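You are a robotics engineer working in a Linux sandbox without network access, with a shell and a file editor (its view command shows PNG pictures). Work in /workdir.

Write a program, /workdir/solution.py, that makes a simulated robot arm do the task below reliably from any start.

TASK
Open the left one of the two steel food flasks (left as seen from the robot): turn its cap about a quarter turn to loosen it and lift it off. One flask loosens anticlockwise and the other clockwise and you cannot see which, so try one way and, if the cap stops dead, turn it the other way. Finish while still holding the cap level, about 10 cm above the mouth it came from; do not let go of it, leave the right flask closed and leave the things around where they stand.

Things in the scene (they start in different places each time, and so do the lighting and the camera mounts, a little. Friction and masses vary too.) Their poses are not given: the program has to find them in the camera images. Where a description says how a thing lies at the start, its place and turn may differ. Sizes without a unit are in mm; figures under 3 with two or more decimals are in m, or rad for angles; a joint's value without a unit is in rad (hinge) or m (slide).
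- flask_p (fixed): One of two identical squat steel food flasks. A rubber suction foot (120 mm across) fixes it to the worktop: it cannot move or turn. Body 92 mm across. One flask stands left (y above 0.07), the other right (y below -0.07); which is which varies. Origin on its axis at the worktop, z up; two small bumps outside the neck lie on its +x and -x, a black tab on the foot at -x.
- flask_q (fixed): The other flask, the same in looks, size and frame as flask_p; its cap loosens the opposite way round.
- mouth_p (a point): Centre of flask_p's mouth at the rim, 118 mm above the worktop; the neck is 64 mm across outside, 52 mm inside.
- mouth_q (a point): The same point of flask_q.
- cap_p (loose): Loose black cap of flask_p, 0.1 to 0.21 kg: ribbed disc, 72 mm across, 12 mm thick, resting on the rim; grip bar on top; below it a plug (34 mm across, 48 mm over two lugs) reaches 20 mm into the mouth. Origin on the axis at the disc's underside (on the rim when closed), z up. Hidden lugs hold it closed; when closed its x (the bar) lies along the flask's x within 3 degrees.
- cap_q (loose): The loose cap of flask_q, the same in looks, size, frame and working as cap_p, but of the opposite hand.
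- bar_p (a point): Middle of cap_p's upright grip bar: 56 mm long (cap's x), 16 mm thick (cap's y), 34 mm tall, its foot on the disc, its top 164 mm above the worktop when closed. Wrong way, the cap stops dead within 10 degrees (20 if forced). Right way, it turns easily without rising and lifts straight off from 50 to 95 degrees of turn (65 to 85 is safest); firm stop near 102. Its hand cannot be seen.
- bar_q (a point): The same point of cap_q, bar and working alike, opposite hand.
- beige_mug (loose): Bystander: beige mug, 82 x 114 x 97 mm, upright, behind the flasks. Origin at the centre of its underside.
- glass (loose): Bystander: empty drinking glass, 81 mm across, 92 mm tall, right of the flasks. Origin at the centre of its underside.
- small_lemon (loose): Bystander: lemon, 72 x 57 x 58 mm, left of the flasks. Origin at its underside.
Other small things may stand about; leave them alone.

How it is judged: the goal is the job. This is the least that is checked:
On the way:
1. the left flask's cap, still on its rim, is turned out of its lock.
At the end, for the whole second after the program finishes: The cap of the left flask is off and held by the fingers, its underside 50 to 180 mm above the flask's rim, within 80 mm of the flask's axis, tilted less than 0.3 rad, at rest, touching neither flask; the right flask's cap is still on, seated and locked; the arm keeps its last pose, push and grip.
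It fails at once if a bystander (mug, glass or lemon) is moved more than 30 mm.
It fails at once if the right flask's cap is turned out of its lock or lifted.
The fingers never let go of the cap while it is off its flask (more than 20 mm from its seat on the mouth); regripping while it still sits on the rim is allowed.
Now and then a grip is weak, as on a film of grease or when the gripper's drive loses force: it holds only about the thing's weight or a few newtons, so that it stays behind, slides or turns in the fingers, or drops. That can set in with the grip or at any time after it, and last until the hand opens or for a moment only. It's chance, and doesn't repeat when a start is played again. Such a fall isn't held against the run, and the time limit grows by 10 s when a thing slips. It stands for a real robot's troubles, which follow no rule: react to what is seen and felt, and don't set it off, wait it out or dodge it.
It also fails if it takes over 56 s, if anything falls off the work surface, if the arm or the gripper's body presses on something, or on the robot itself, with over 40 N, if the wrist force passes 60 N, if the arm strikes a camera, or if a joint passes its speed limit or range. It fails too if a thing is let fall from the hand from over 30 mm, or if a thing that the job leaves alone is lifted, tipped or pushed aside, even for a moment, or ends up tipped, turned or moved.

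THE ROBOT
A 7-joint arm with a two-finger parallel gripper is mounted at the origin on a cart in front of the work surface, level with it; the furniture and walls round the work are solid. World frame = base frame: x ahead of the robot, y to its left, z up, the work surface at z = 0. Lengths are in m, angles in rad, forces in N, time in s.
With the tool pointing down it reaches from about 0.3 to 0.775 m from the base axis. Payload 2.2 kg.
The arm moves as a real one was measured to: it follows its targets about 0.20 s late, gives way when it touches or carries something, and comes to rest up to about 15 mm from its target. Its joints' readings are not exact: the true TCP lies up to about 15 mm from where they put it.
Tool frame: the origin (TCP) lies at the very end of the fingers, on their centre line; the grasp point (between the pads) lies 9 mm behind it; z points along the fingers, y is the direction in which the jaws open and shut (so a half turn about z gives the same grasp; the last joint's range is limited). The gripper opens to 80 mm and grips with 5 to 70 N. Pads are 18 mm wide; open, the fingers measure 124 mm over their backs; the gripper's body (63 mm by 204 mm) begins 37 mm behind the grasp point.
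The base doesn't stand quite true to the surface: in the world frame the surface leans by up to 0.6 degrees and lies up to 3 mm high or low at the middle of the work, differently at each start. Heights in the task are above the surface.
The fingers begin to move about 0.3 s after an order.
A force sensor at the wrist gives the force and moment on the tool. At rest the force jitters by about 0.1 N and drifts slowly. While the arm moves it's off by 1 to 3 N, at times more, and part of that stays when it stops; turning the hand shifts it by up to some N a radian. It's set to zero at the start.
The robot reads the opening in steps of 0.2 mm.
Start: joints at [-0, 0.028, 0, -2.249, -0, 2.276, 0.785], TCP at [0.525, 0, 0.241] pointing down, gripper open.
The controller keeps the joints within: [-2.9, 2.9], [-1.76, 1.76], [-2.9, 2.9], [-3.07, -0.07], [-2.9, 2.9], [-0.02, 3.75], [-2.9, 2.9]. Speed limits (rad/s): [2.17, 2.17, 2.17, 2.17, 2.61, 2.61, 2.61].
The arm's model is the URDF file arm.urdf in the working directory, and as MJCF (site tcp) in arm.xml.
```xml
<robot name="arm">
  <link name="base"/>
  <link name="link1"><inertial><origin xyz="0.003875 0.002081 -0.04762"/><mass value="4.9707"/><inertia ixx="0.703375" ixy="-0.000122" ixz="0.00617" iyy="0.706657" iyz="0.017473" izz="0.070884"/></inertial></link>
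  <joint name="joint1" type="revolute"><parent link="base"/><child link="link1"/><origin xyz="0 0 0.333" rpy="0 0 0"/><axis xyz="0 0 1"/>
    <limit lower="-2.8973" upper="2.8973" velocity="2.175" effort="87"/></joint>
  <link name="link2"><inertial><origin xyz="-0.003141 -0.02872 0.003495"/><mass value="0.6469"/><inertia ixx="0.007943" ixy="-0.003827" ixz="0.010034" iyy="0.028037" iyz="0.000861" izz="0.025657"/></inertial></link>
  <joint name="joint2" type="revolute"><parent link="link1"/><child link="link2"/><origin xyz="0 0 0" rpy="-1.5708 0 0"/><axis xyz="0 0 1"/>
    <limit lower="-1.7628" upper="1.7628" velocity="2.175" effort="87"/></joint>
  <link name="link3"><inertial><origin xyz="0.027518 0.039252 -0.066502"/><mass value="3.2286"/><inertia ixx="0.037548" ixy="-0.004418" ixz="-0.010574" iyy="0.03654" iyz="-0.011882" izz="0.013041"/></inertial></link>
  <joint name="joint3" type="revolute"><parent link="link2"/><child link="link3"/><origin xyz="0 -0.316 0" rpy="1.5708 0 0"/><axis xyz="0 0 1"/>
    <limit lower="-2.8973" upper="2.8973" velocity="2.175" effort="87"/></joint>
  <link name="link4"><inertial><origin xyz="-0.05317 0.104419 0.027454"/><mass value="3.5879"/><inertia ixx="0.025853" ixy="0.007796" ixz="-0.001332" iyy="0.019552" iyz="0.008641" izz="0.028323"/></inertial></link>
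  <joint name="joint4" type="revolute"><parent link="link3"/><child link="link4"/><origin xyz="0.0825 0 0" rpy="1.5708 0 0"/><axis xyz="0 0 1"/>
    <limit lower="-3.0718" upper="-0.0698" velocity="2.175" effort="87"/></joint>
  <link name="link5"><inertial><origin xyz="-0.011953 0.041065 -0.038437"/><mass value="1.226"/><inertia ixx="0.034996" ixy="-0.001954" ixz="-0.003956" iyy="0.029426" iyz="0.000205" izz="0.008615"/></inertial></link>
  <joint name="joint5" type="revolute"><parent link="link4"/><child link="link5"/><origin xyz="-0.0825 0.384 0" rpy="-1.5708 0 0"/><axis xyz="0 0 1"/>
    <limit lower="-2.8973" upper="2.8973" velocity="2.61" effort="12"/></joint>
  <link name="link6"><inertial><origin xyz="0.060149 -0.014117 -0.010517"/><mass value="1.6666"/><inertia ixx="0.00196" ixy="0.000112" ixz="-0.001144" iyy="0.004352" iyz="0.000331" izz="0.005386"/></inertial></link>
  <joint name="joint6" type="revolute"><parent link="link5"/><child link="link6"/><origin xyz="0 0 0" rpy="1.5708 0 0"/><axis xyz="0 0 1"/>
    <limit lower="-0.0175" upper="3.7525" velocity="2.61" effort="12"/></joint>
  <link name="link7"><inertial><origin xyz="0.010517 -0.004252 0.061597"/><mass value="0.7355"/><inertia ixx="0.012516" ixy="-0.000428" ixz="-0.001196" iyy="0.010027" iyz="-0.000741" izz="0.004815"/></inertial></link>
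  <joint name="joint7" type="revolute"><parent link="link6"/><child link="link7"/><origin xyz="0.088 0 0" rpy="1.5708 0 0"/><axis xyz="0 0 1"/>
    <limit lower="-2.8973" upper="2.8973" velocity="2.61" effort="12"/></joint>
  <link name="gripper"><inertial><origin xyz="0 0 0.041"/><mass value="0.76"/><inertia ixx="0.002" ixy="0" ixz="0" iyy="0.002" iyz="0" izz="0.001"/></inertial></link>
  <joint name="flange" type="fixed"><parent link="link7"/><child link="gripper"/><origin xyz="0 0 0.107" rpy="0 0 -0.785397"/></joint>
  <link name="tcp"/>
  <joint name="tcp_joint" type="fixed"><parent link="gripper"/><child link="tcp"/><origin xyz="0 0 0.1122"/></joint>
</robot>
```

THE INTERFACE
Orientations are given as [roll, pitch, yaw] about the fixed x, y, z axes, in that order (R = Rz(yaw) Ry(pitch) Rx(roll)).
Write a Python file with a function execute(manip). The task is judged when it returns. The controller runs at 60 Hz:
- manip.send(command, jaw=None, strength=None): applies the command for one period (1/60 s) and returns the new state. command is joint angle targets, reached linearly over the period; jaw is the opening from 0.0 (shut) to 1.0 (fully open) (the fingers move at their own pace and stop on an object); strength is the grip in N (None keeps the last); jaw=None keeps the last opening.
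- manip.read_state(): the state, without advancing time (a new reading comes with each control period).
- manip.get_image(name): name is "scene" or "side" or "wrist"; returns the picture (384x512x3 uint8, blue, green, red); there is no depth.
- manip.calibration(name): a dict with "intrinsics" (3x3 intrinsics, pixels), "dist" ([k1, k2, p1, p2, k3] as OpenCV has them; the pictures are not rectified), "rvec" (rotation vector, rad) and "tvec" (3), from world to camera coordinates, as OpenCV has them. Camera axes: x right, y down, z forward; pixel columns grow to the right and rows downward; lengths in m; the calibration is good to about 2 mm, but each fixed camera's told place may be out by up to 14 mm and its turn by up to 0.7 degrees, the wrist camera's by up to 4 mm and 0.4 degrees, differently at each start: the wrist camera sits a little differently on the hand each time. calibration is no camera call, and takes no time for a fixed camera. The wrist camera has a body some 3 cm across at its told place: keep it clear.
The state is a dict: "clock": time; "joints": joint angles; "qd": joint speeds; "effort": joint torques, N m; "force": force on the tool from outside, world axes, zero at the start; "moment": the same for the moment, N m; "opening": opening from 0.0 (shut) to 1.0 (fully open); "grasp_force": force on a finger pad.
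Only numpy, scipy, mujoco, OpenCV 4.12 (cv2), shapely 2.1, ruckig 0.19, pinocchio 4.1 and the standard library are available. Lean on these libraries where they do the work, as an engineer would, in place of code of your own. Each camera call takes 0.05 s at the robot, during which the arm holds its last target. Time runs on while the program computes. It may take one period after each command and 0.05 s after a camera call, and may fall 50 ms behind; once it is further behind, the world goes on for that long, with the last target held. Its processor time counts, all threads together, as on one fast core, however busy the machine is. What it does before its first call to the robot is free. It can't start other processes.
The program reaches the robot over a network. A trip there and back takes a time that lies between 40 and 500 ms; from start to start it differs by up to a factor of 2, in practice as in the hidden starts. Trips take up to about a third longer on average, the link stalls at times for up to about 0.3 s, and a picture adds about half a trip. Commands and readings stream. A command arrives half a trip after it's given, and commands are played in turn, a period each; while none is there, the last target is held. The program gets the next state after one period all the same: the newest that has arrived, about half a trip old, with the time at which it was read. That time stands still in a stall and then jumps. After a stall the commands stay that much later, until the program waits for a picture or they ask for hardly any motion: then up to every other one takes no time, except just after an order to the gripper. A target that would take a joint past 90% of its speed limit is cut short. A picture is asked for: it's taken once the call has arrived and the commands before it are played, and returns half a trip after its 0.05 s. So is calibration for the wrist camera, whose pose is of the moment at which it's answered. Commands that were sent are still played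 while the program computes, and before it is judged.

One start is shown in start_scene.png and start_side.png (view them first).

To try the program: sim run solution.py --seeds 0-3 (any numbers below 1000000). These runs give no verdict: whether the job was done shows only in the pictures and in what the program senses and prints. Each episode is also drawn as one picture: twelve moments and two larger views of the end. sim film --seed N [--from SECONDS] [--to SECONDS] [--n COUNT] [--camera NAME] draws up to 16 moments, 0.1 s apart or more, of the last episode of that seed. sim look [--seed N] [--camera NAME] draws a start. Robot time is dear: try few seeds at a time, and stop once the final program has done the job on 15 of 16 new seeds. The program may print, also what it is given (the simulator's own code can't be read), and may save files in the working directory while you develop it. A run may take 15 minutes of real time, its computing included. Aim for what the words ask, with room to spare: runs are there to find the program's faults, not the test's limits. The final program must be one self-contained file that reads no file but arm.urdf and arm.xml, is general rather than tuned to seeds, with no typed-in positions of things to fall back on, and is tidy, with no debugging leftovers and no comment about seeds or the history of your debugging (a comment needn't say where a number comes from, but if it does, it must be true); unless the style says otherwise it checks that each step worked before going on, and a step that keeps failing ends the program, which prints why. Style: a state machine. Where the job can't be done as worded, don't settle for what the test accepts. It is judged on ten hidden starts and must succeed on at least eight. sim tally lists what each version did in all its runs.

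View /workdir/start_scene.png

View /workdir/start_side.png

```bash
cd /workdir; ls -la; cat arm.xml; sim --help; sim run --help; sim look --help; sim film --help; nproc
```

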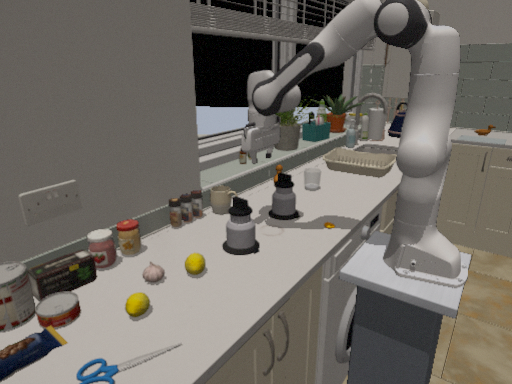

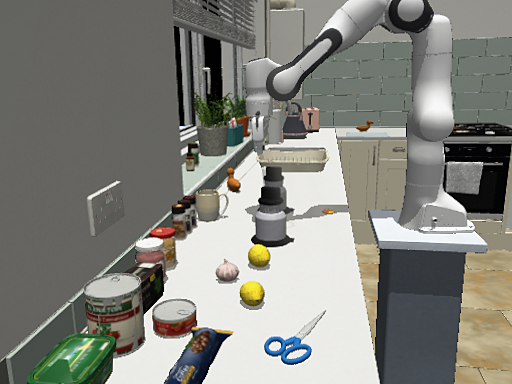

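```text
total 604
drwxr-xr-x  3 agent agent   4096 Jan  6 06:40 .
drwxr-xr-x 23 root  root    4096 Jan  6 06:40 ..
-rw-r--r--  1 agent agent   3571 Jan  1  1970 arm.urdf
-rw-r--r--  1 agent agent   2541 Jan  1  1970 arm.xml
drwxr-xr-x  2 agent agent   4096 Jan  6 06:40 pics
-rw-r--r--  1 agent agent 314301 Jan  1  1970 start_scene.png
-rw-r--r--  1 agent agent 279319 Jan  1  1970 start_side.png
<mujoco model="arm">
  <compiler angle="radian" eulerseq="XYZ"/>
  <worldbody>
    <body name="link1" pos="0 0 0.333" euler="0 0 0">
      <joint name="joint1" axis="0 0 1" range="-2.8973 2.8973" armature="0.186"/>
      <inertial pos="0.003875 0.002081 -0.04762" mass="4.9707" fullinertia="0.703375 0.706657 0.070884 -0.000122 0.00617 0.017473"/>
      <body name="link2" pos="0 0 0" euler="-1.5708 0 0">
        <joint name="joint2" axis="0 0 1" range="-1.7628 1.7628" armature="0.12"/>
        <inertial pos="-0.003141 -0.02872 0.003495" mass="0.6469" fullinertia="0.007943 0.028037 0.025657 -0.003827 0.010034 0.000861"/>
        <body name="link3" pos="0 -0.316 0" euler="1.5708 0 0">
          <joint name="joint3" axis="0 0 1" range="-2.8973 2.8973" armature="0.113"/>
          <inertial pos="0.027518 0.039252 -0.066502" mass="3.2286" fullinertia="0.037548 0.03654 0.013041 -0.004418 -0.010574 -0.011882"/>
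          <body name="link4" pos="0.0825 0 0" euler="1.5708 0 0">
            <joint name="joint4" axis="0 0 1" range="-3.0718 -0.0698" armature="0.0824"/>
            <inertial pos="-0.05317 0.104419 0.027454" mass="3.5879" fullinertia="0.025853 0.019552 0.028323 0.007796 -0.001332 0.008641"/>
            <body name="link5" pos="-0.0825 0.384 0" euler="-1.5708 0 0">
              <joint name="joint5" axis="0 0 1" range="-2.8973 2.8973" armature="0.0737"/>
              <inertial pos="-0.011953 0.041065 -0.038437" mass="1.226" fullinertia="0.034996 0.029426 0.008615 -0.001954 -0.003956 0.000205"/>
              <body name="link6" pos="0 0 0" euler="1.5708 0 0">
                <joint name="joint6" axis="0 0 1" range="-0.0175 3.7525" armature="0.0347"/>
                <inertial pos="0.060149 -0.014117 -0.010517" mass="1.6666" fullinertia="0.00196 0.004352 0.005386 0.000112 -0.001144 0.000331"/>
                <body name="link7" pos="0.088 0 0" euler="1.5708 0 0">
                  <joint name="joint7" axis="0 0 1" range="-2.8973 2.8973" armature="0.0344"/>
                  <inertial pos="0.010517 -0.004252 0.061597" mass="0.7355" fullinertia="0.012516 0.010027 0.004815 -0.000428 -0.001196 -0.000741"/>
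                  <body name="gripper" pos="0 0 0.107" euler="0 0 -0.785397">
                    <inertial pos="0 0 0.041" mass="0.76" diaginertia="0.002 0.002 0.001"/>
                    <site name="tcp" pos="0 0 0.1122"/>
                  </body>
                </body>
              </body>
            </body>
          </body>
        </body>
      </body>
    </body>
  </worldbody>
</mujoco>usage: sim [-h] {run,look,film,tally} ...

positional arguments:
  {run,look,film,tally}

options:
  -h, --help            show this help message and exit
usage: sim run [-h] [--seeds SEEDS] [--film] program

positional arguments:
  program

options:
  -h, --help     show this help message and exit
  --seeds SEEDS
  --film
usage: sim look [-h] [--seed SEED] [--camera CAMERA]

options:
  -h, --help       show this help message and exit
  --seed SEED
  --camera CAMERA
usage: sim film [-h] [--seed SEED] [--from START] [--to STOP] [--n N]
                [--camera CAMERA]

options:
  -h, --help       show this help message and exit
  --seed SEED
  --from START
  --to STOP
  --n N
  --camera CAMERA
4
```

```bash
cd /workdir; for s in 0 1 2 3; do sim look --seed $s --camera wrist; done; sim look --seed 1; ls pics; python3 -c "import cv2,scipy,mujoco,pinocchio;print(mujoco.__version__)"
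```

```text
picture: /workdir/pics/look_1.png
picture: /workdir/pics/look_2.png
picture: /workdir/pics/look_3.png
picture: /workdir/pics/look_4.png
picture: /workdir/pics/look_5.png
look_1.png
look_2.png
look_3.png
look_4.png
look_5.png
3.10.0
```

View /workdir/pics/look_1.png

View /workdir/pics/look_2.png

View /workdir/pics/look_3.png

View /workdir/pics/look_4.png

View /workdir/pics/look_5.png

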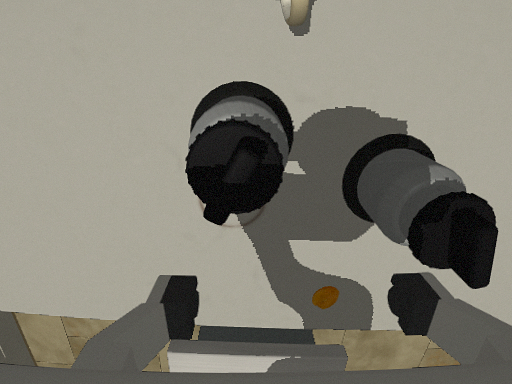

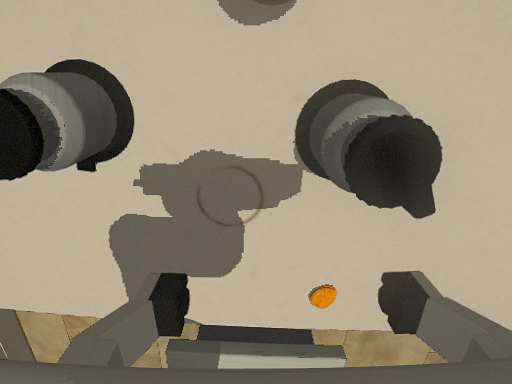

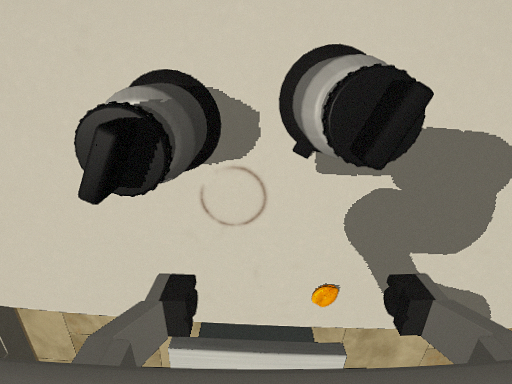

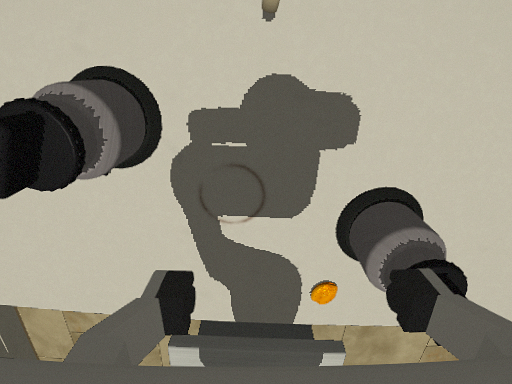

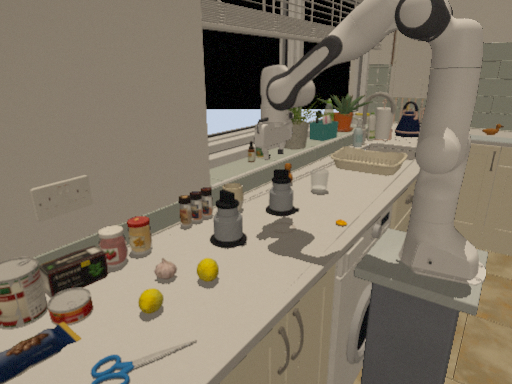

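```bash
mkdir -p /workdir/dev/data; cd /workdir; cat > dev/probe1.py <<'EOF'
import numpy as np, mujoco, cv2, pickle, time
from scipy.spatial.transform import Rotation as Rot
M=mujoco.MjModel.from_xml_path('arm.xml'); D=mujoco.MjData(M)
def fk(q):
    D.qpos[:]=q; mujoco.mj_kinematics(M,D); return D.site_xpos[0].copy(), D.site_xmat[0].reshape(3,3).copy()
def ik(p,R,q):
    q=np.array(q,float); J=np.zeros((6,7))
    for _ in range(50):
        pp,RR=fk(q); e=np.r_[p-pp,Rot.from_matrix(R@RR.T).as_rotvec()]
        if np.abs(e).max()<1e-6: break
        mujoco.mj_comPos(M,D); mujoco.mj_jacSite(M,D,J[:3],J[3:],0); Jr=J.copy(); Jr[:,2]=0
        q+=Jr.T@np.linalg.solve(Jr@Jr.T+1e-5*np.eye(6),e)
    return q
def down(y): return Rot.from_euler('xyz',[np.pi,0,y]).as_matrix()
def execute(m):
    np.set_printoptions(precision=4,suppress=True)
    log=[];shots=[]
    s=m.read_state(); q=np.array(s['joints']); print(s)
    def shot(n):
        t=m.read_state()['clock']; im=m.get_image(n); c=m.calibration(n); s=m.send(q); shots.append((n,im,c,s,q.copy())); print(n,t,s['clock'])
    def go(p,yaw,T):
        nonlocal q
        q1=ik(np.array(p),down(yaw),q); q0=q.copy()
        for i in range(int(T*60)+60):
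            u=min(1,(i+1)/(T*60)); u=u**3*(10-15*u+6*u*u); q=q0+(q1-q0)*u
            log.append((q.copy(),m.send(q)))
        print(p,fk(log[-1][1]['joints'])[0]-p,log[-1][1]['joints']-q,log[-1][1]['force'],log[-1][1]['moment'])
    for n in('scene','side','wrist'): shot(n)
    go([.48,.12,.36],0,1.5); shot('wrist')
    go([.50,.14,.26],0,1.2); shot('wrist')
    go([.50,.14,.26],0.7,1.2); shot('wrist')
    go([.50,.14,.26],-0.7,1.5); shot('wrist')
    pickle.dump((log,shots),open('dev/data/p1_%d.pkl'%(time.time()*1000%1e9),'wb'))
EOF
sim run dev/probe1.py --seeds 0-2; ls dev/data
```

```text
seed 0: ran (12.71 s)
  peaks (forces smoothed over 0.04 s; joint_speed as a share of its limit): {'wrist_N': 0.93, 'joint_speed': 0.64}
  printed:
    {'clock': 0.0, 'joints': array([-0.0001,  0.0285,  0.0001, -2.2486, -0.    ,  2.2761,  0.7854]), 'qd': array([-0.0007, -0.    , -0.0006,  0.0005,  0.0006,  0.0006, -0.0001]), 'effort': array([ -0.1862, -29.3074,  -0.1118,  20.8789,   0.4752,   2.2754,
             0.0948]), 'force': array([0., 0., 0.]), 'moment': array([-0.0033, -0.0021, -0.005 ]), 'grasp_force': 0.0, 'opening': 0.9991552795031056}
    scene 0.0 0.1583
    side 0.1583 0.3917
    wrist 0.3917 0.7083
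    [0.48, 0.12, 0.36] [ 0.0018 -0.0018 -0.0058] [-0.0071  0.0048  0.0028 -0.0112 -0.      0.0208 -0.0156] [ 0.0307 -0.1041 -0.3215] [ 0.0158 -0.004   0.002 ]
    wrist 3.2 3.5
    [0.5, 0.14, 0.26] [-0.0008 -0.0036 -0.0012] [-0.009   0.0054  0.0028  0.0074  0.     -0.0193 -0.0166] [-0.0653  0.0756  0.1092] [ 0.0212 -0.0228  0.0003]
    wrist 5.6833 6.0
    [0.5, 0.14, 0.26] [-0.0011 -0.0018 -0.0011] [-0.0055  0.0054  0.0028  0.0074 -0.     -0.0184  0.0172] [-0.1784  0.1867  0.14  ] [ 0.0001  0.0043 -0.0021]
    wrist 8.1917 8.5
    [0.5, 0.14, 0.26] [-0.0011 -0.0018 -0.0011] [-0.0055  0.0054  0.0028  0.0074  0.     -0.0183 -0.0146] [ 0.6278 -0.0949 -0.1224] [ 0.0164 -0.0592  0.0045]
    wrist 11.0 11.3167
seed 1: ran (12.83 s)
  peaks (forces smoothed over 0.04 s; joint_speed as a share of its limit): {'wrist_N': 0.97, 'joint_speed': 0.64}
  printed:
    {'clock': 0.0, 'joints': array([-0.0001,  0.0285,  0.0001, -2.2487,  0.    ,  2.2761,  0.7854]), 'qd': array([-0.0006,  0.0001,  0.0005,  0.0005,  0.0004,  0.0003,  0.0004]), 'effort': array([ -0.0139, -29.1064,   0.064 ,  20.9941,   0.4982,   2.2992,
             0.0941]), 'force': array([0., 0., 0.]), 'moment': array([ 0.0049, -0.0113,  0.0033]), 'grasp_force': 0.0, 'opening': 0.9991552795031056}
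    scene 0.0 0.1583
    side 0.1583 0.3833
    wrist 0.3833 0.6917
    [0.48, 0.12, 0.36] [ 0.0018 -0.0018 -0.0057] [-0.0066  0.0047  0.0024 -0.011   0.      0.0206 -0.0156] [ 0.1256  0.4942 -0.139 ] [0.0185 0.0041 0.0071]
    wrist 3.2 3.525
    [0.5, 0.14, 0.26] [-0.0008 -0.0036 -0.0013] [-0.0087  0.0055  0.0024  0.0074  0.     -0.0192 -0.0167] [0.0491 0.1965 0.2169] [ 0.0232 -0.0297 -0.0055]
    wrist 5.7167 6.0667
    [0.5, 0.14, 0.26] [-0.0011 -0.0018 -0.0012] [-0.0052  0.0055  0.0023  0.0074  0.     -0.0182  0.0171] [0.1815 0.2993 0.0333] [-0.0098 -0.0122  0.0074]
    wrist 8.275 8.6083
    [0.5, 0.14, 0.26] [-0.0011 -0.0018 -0.0012] [-0.0052  0.0055  0.0024  0.0074  0.     -0.0182 -0.0147] [0.0836 0.1695 0.2352] [ 0.0068 -0.059  -0.0081]
    wrist 11.1083 11.4333
seed 2: ran (12.5 s)
  peaks (forces smoothed over 0.04 s; joint_speed as a share of its limit): {'wrist_N': 0.93, 'joint_speed': 0.64}
  printed:
    {'clock': 0.0, 'joints': array([-0.0001,  0.0285,  0.0001, -2.2486, -0.    ,  2.2761,  0.7854]), 'qd': array([ 0.0004,  0.0003, -0.0001, -0.0013,  0.0001,  0.0007, -0.0002]), 'effort': array([ -0.2244, -29.3473,  -0.1729,  20.8577,   0.4813,   2.2735,
             0.069 ]), 'force': array([0., 0., 0.]), 'moment': array([ 0.0012,  0.0065, -0.0035]), 'grasp_force': 0.0, 'opening': 0.9991552795031056}
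    scene 0.0 0.25
    side 0.25 0.425
    wrist 0.425 0.6917
    [0.48, 0.12, 0.36] [ 0.0018 -0.0017 -0.0058] [-0.0069  0.0048  0.0027 -0.0111 -0.      0.0207 -0.0156] [ 0.1881 -0.1173 -0.1209] [0.026  0.0058 0.0036]
    wrist 3.1917 3.45
    [0.5, 0.14, 0.26] [-0.0008 -0.0036 -0.0013] [-0.0089  0.0055  0.0027  0.0073  0.     -0.0192 -0.0166] [ 0.1293 -0.0564 -0.1193] [ 0.0018 -0.0411 -0.0076]
    wrist 5.65 5.9083
    [0.5, 0.14, 0.26] [-0.0011 -0.0018 -0.0012] [-0.0054  0.0055  0.0027  0.0073  0.     -0.0182  0.0171] [-0.0782  0.1132 -0.0151] [ 0.0122 -0.0158  0.0081]
    wrist 8.1083 8.3667
    [0.5, 0.14, 0.26] [-0.0011 -0.0018 -0.0012] [-0.0054  0.0055  0.0027  0.0073  0.     -0.0181 -0.0146] [-0.0676 -0.3779 -0.2575] [ 0.0408 -0.0427  0.0162]
    wrist 10.8667 11.1167
seed 0 drawn, picture: /workdir/pics/film_3_0.png
seed 1 drawn, picture: /workdir/pics/film_3_1.png
seed 2 drawn, picture: /workdir/pics/film_3_2.png
3 run
p1_217759042.pkl
p1_217759127.pkl
p1_217759162.pkl
```

```bash
cd /workdir; cat > dev/a1.py <<'EOF'
import pickle,glob,sys; sys.path.insert(0,'dev')
from probe1 import *
np.set_printoptions(precision=4,suppress=True,linewidth=150)
rows=[]
for f in sorted(glob.glob('dev/data/p1_*')):
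    log,shots=pickle.load(open(f,'rb')); print(f)
    for n,im,c,s,q in shots:
        R=cv2.Rodrigues(np.array(c['rvec']))[0]; t=np.array(c['tvec']).ravel(); C=-R.T@t
        p,Rt=fk(s['joints'])
        if n=='wrist': print(n,Rt.T@(C-p),Rot.from_matrix(Rt.T@R.T).as_euler('xyz'))
        else: print(n,C,np.array(c['intrinsics']).ravel(),c['dist'])
    print(c)
    rows.append(np.hstack([x[1] for x in shots[3:]]))
cv2.imwrite('dev/v.png',np.vstack(rows))
EOF
python3 dev/a1.py
```

View /workdir/dev/v.png

```text
dev/data/p1_217759042.pkl
scene [-0.1489  0.9885  0.5297] [356.0883   0.     261.1585   0.     356.0883 190.8364   0.       0.       1.    ] [0.0028 0.     0.     0.     0.    ]
side [0.2868 1.4952 0.486 ] [457.9995   0.     250.2439   0.     457.9995 190.0107   0.       0.       1.    ] [0.0581 0.     0.     0.     0.    ]
wrist [ 0.0767 -0.0144 -0.0915] [-0.3641 -0.0005  1.571 ]
wrist [ 0.0767 -0.0144 -0.0915] [-0.3641 -0.0005  1.571 ]
wrist [ 0.0767 -0.0144 -0.0915] [-0.3641 -0.0005  1.571 ]
wrist [ 0.0767 -0.0144 -0.0915] [-0.3641 -0.0005  1.5709]
wrist [ 0.0766 -0.0144 -0.0915] [-0.3641 -0.0005  1.571 ]
{'intrinsics': array([[275.954 ,   0.    , 255.2577],
       [  0.    , 275.954 , 185.6576],
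       [  0.    ,   0.    ,   1.    ]]), 'dist': array([-0.0556,  0.    ,  0.    ,  0.    ,  0.    ]), 'rvec': array([-1.2483,  2.6512,  0.4925]), 'tvec': array([0.4348, 0.2196, 0.4674])}
dev/data/p1_217759127.pkl
scene [-0.1571  0.9939  0.5271] [356.0883   0.     261.1585   0.     356.0883 190.8364   0.       0.       1.    ] [0.0028 0.     0.     0.     0.    ]
side [0.311  1.4985 0.505 ] [457.9995   0.     250.2439   0.     457.9995 190.0107   0.       0.       1.    ] [0.0581 0.     0.     0.     0.    ]
wrist [ 0.0767 -0.0144 -0.0915] [-0.3641 -0.0005  1.571 ]
wrist [ 0.0767 -0.0144 -0.0915] [-0.3641 -0.0005  1.571 ]
wrist [ 0.0767 -0.0144 -0.0915] [-0.3641 -0.0005  1.571 ]
wrist [ 0.0766 -0.0144 -0.0915] [-0.3641 -0.0005  1.571 ]
wrist [ 0.0766 -0.0144 -0.0915] [-0.3641 -0.0005  1.571 ]
{'intrinsics': array([[275.954 ,   0.    , 255.2577],
       [  0.    , 275.954 , 185.6576],
       [  0.    ,   0.    ,   1.    ]]), 'dist': array([-0.0556,  0.    ,  0.    ,  0.    ,  0.    ]), 'rvec': array([-1.2482,  2.6511,  0.4925]), 'tvec': array([0.4348, 0.2197, 0.4674])}
dev/data/p1_217759162.pkl
scene [-0.125   1.0124  0.5213] [356.0883   0.     261.1585   0.     356.0883 190.8364   0.       0.       1.    ] [0.0028 0.     0.     0.     0.    ]
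side [0.3087 1.5023 0.5002] [457.9995   0.     250.2439   0.     457.9995 190.0107   0.       0.       1.    ] [0.0581 0.     0.     0.     0.    ]
wrist [ 0.0767 -0.0144 -0.0915] [-0.3641 -0.0005  1.571 ]
wrist [ 0.0767 -0.0144 -0.0915] [-0.3641 -0.0005  1.571 ]
wrist [ 0.0767 -0.0144 -0.0915] [-0.3641 -0.0005  1.571 ]
wrist [ 0.0767 -0.0144 -0.0915] [-0.3641 -0.0005  1.571 ]
wrist [ 0.0767 -0.0144 -0.0915] [-0.3641 -0.0005  1.571 ]
{'intrinsics': array([[275.954 ,   0.    , 255.2577],
       [  0.    , 275.954 , 185.6576],
       [  0.    ,   0.    ,   1.    ]]), 'dist': array([-0.0556,  0.    ,  0.    ,  0.    ,  0.    ]), 'rvec': array([-1.2482,  2.6512,  0.4926]), 'tvec': array([0.4348, 0.2197, 0.4674])}
```

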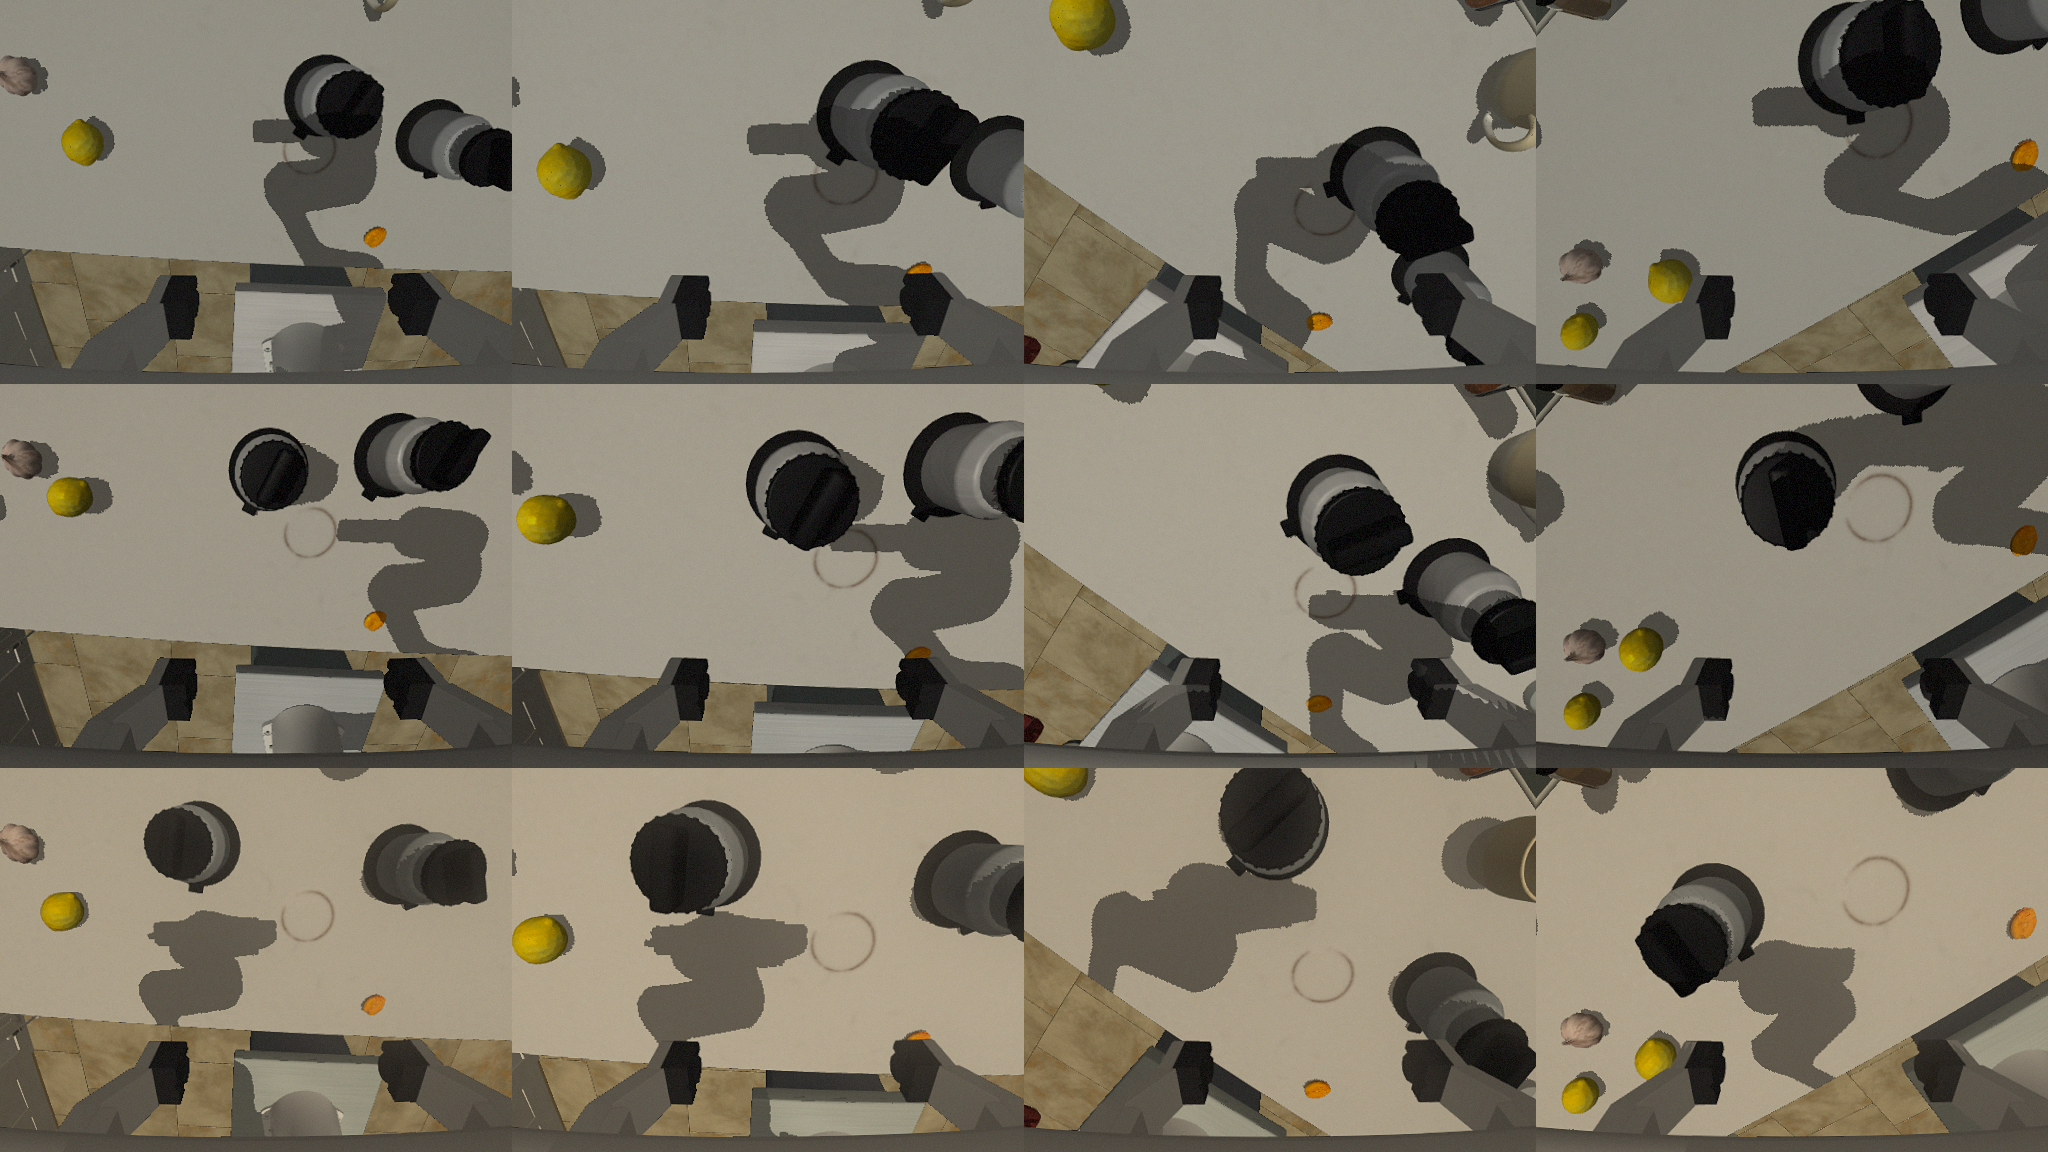

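```bash
cd /workdir; cat > dev/a2.py <<'EOF'
import pickle,glob,cv2,numpy as np
fs=sorted(glob.glob('dev/data/p1_*')); S=[pickle.load(open(f,'rb'))[1] for f in fs]
def g(im): return (255*(im/255.)**0.55).astype(np.uint8)
a=cv2.resize(g(S[1][2][1][20:240,50:450]),None,fx=3.5,fy=3.5,interpolation=cv2.INTER_CUBIC)
b=cv2.resize(g(S[1][5][1][60:310,210:510]),None,fx=3,fy=3,interpolation=cv2.INTER_CUBIC)
c=cv2.resize(g(S[1][1][1][150:275,230:313]),None,fx=6,fy=6,interpolation=cv2.INTER_CUBIC)
r=np.hstack([b,c]); r=np.pad(r,((0,0),(0,a.shape[1]-r.shape[1]),(0,0)))
cv2.imwrite('dev/v.png',np.vstack([a,r]))
log=pickle.load(open(fs[0],'rb'))[0]
for q,s in log[420:480:3]: print(round(s['clock'],3),q[6].round(3),s['joints'][6].round(3),s['moment'].round(3))
EOF
python3 dev/a2.py
```

View /workdir/dev/v.png

```text
8.625 0.364 0.376 [ 0.005 -0.001  0.015]
8.667 0.375 0.376 [0.004 0.007 0.004]
8.708 0.392 0.376 [ 0.014  0.005 -0.007]
8.775 0.418 0.376 [0.003 0.009 0.012]
8.825 0.452 0.376 [ 0.008 -0.005 -0.002]
8.867 0.495 0.376 [ 0.008 -0.022  0.002]
8.925 0.547 0.377 [ 0.007 -0.015  0.01 ]
8.975 0.608 0.385 [0.002 0.006 0.026]
9.008 0.676 0.396 [-0.006 -0.003  0.014]
9.067 0.75 0.424 [0.005 0.006 0.035]
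9.125 0.83 0.464 [0.012 0.007 0.02 ]
9.175 0.914 0.507 [0.022 0.007 0.022]
9.225 1.0 0.559 [0.011 0.011 0.025]
9.275 1.088 0.616 [ 0.024 -0.012  0.022]
9.325 1.174 0.679 [ 0.007 -0.006  0.034]
9.367 1.259 0.736 [ 0.013 -0.01   0.009]
9.425 1.341 0.824 [-0.005  0.003  0.025]
9.45 1.417 0.863 [ 0.007 -0.009 -0.   ]
9.525 1.487 0.986 [ 0.026 -0.014 -0.012]
9.575 1.55 1.069 [ 0.021 -0.017 -0.005]
```

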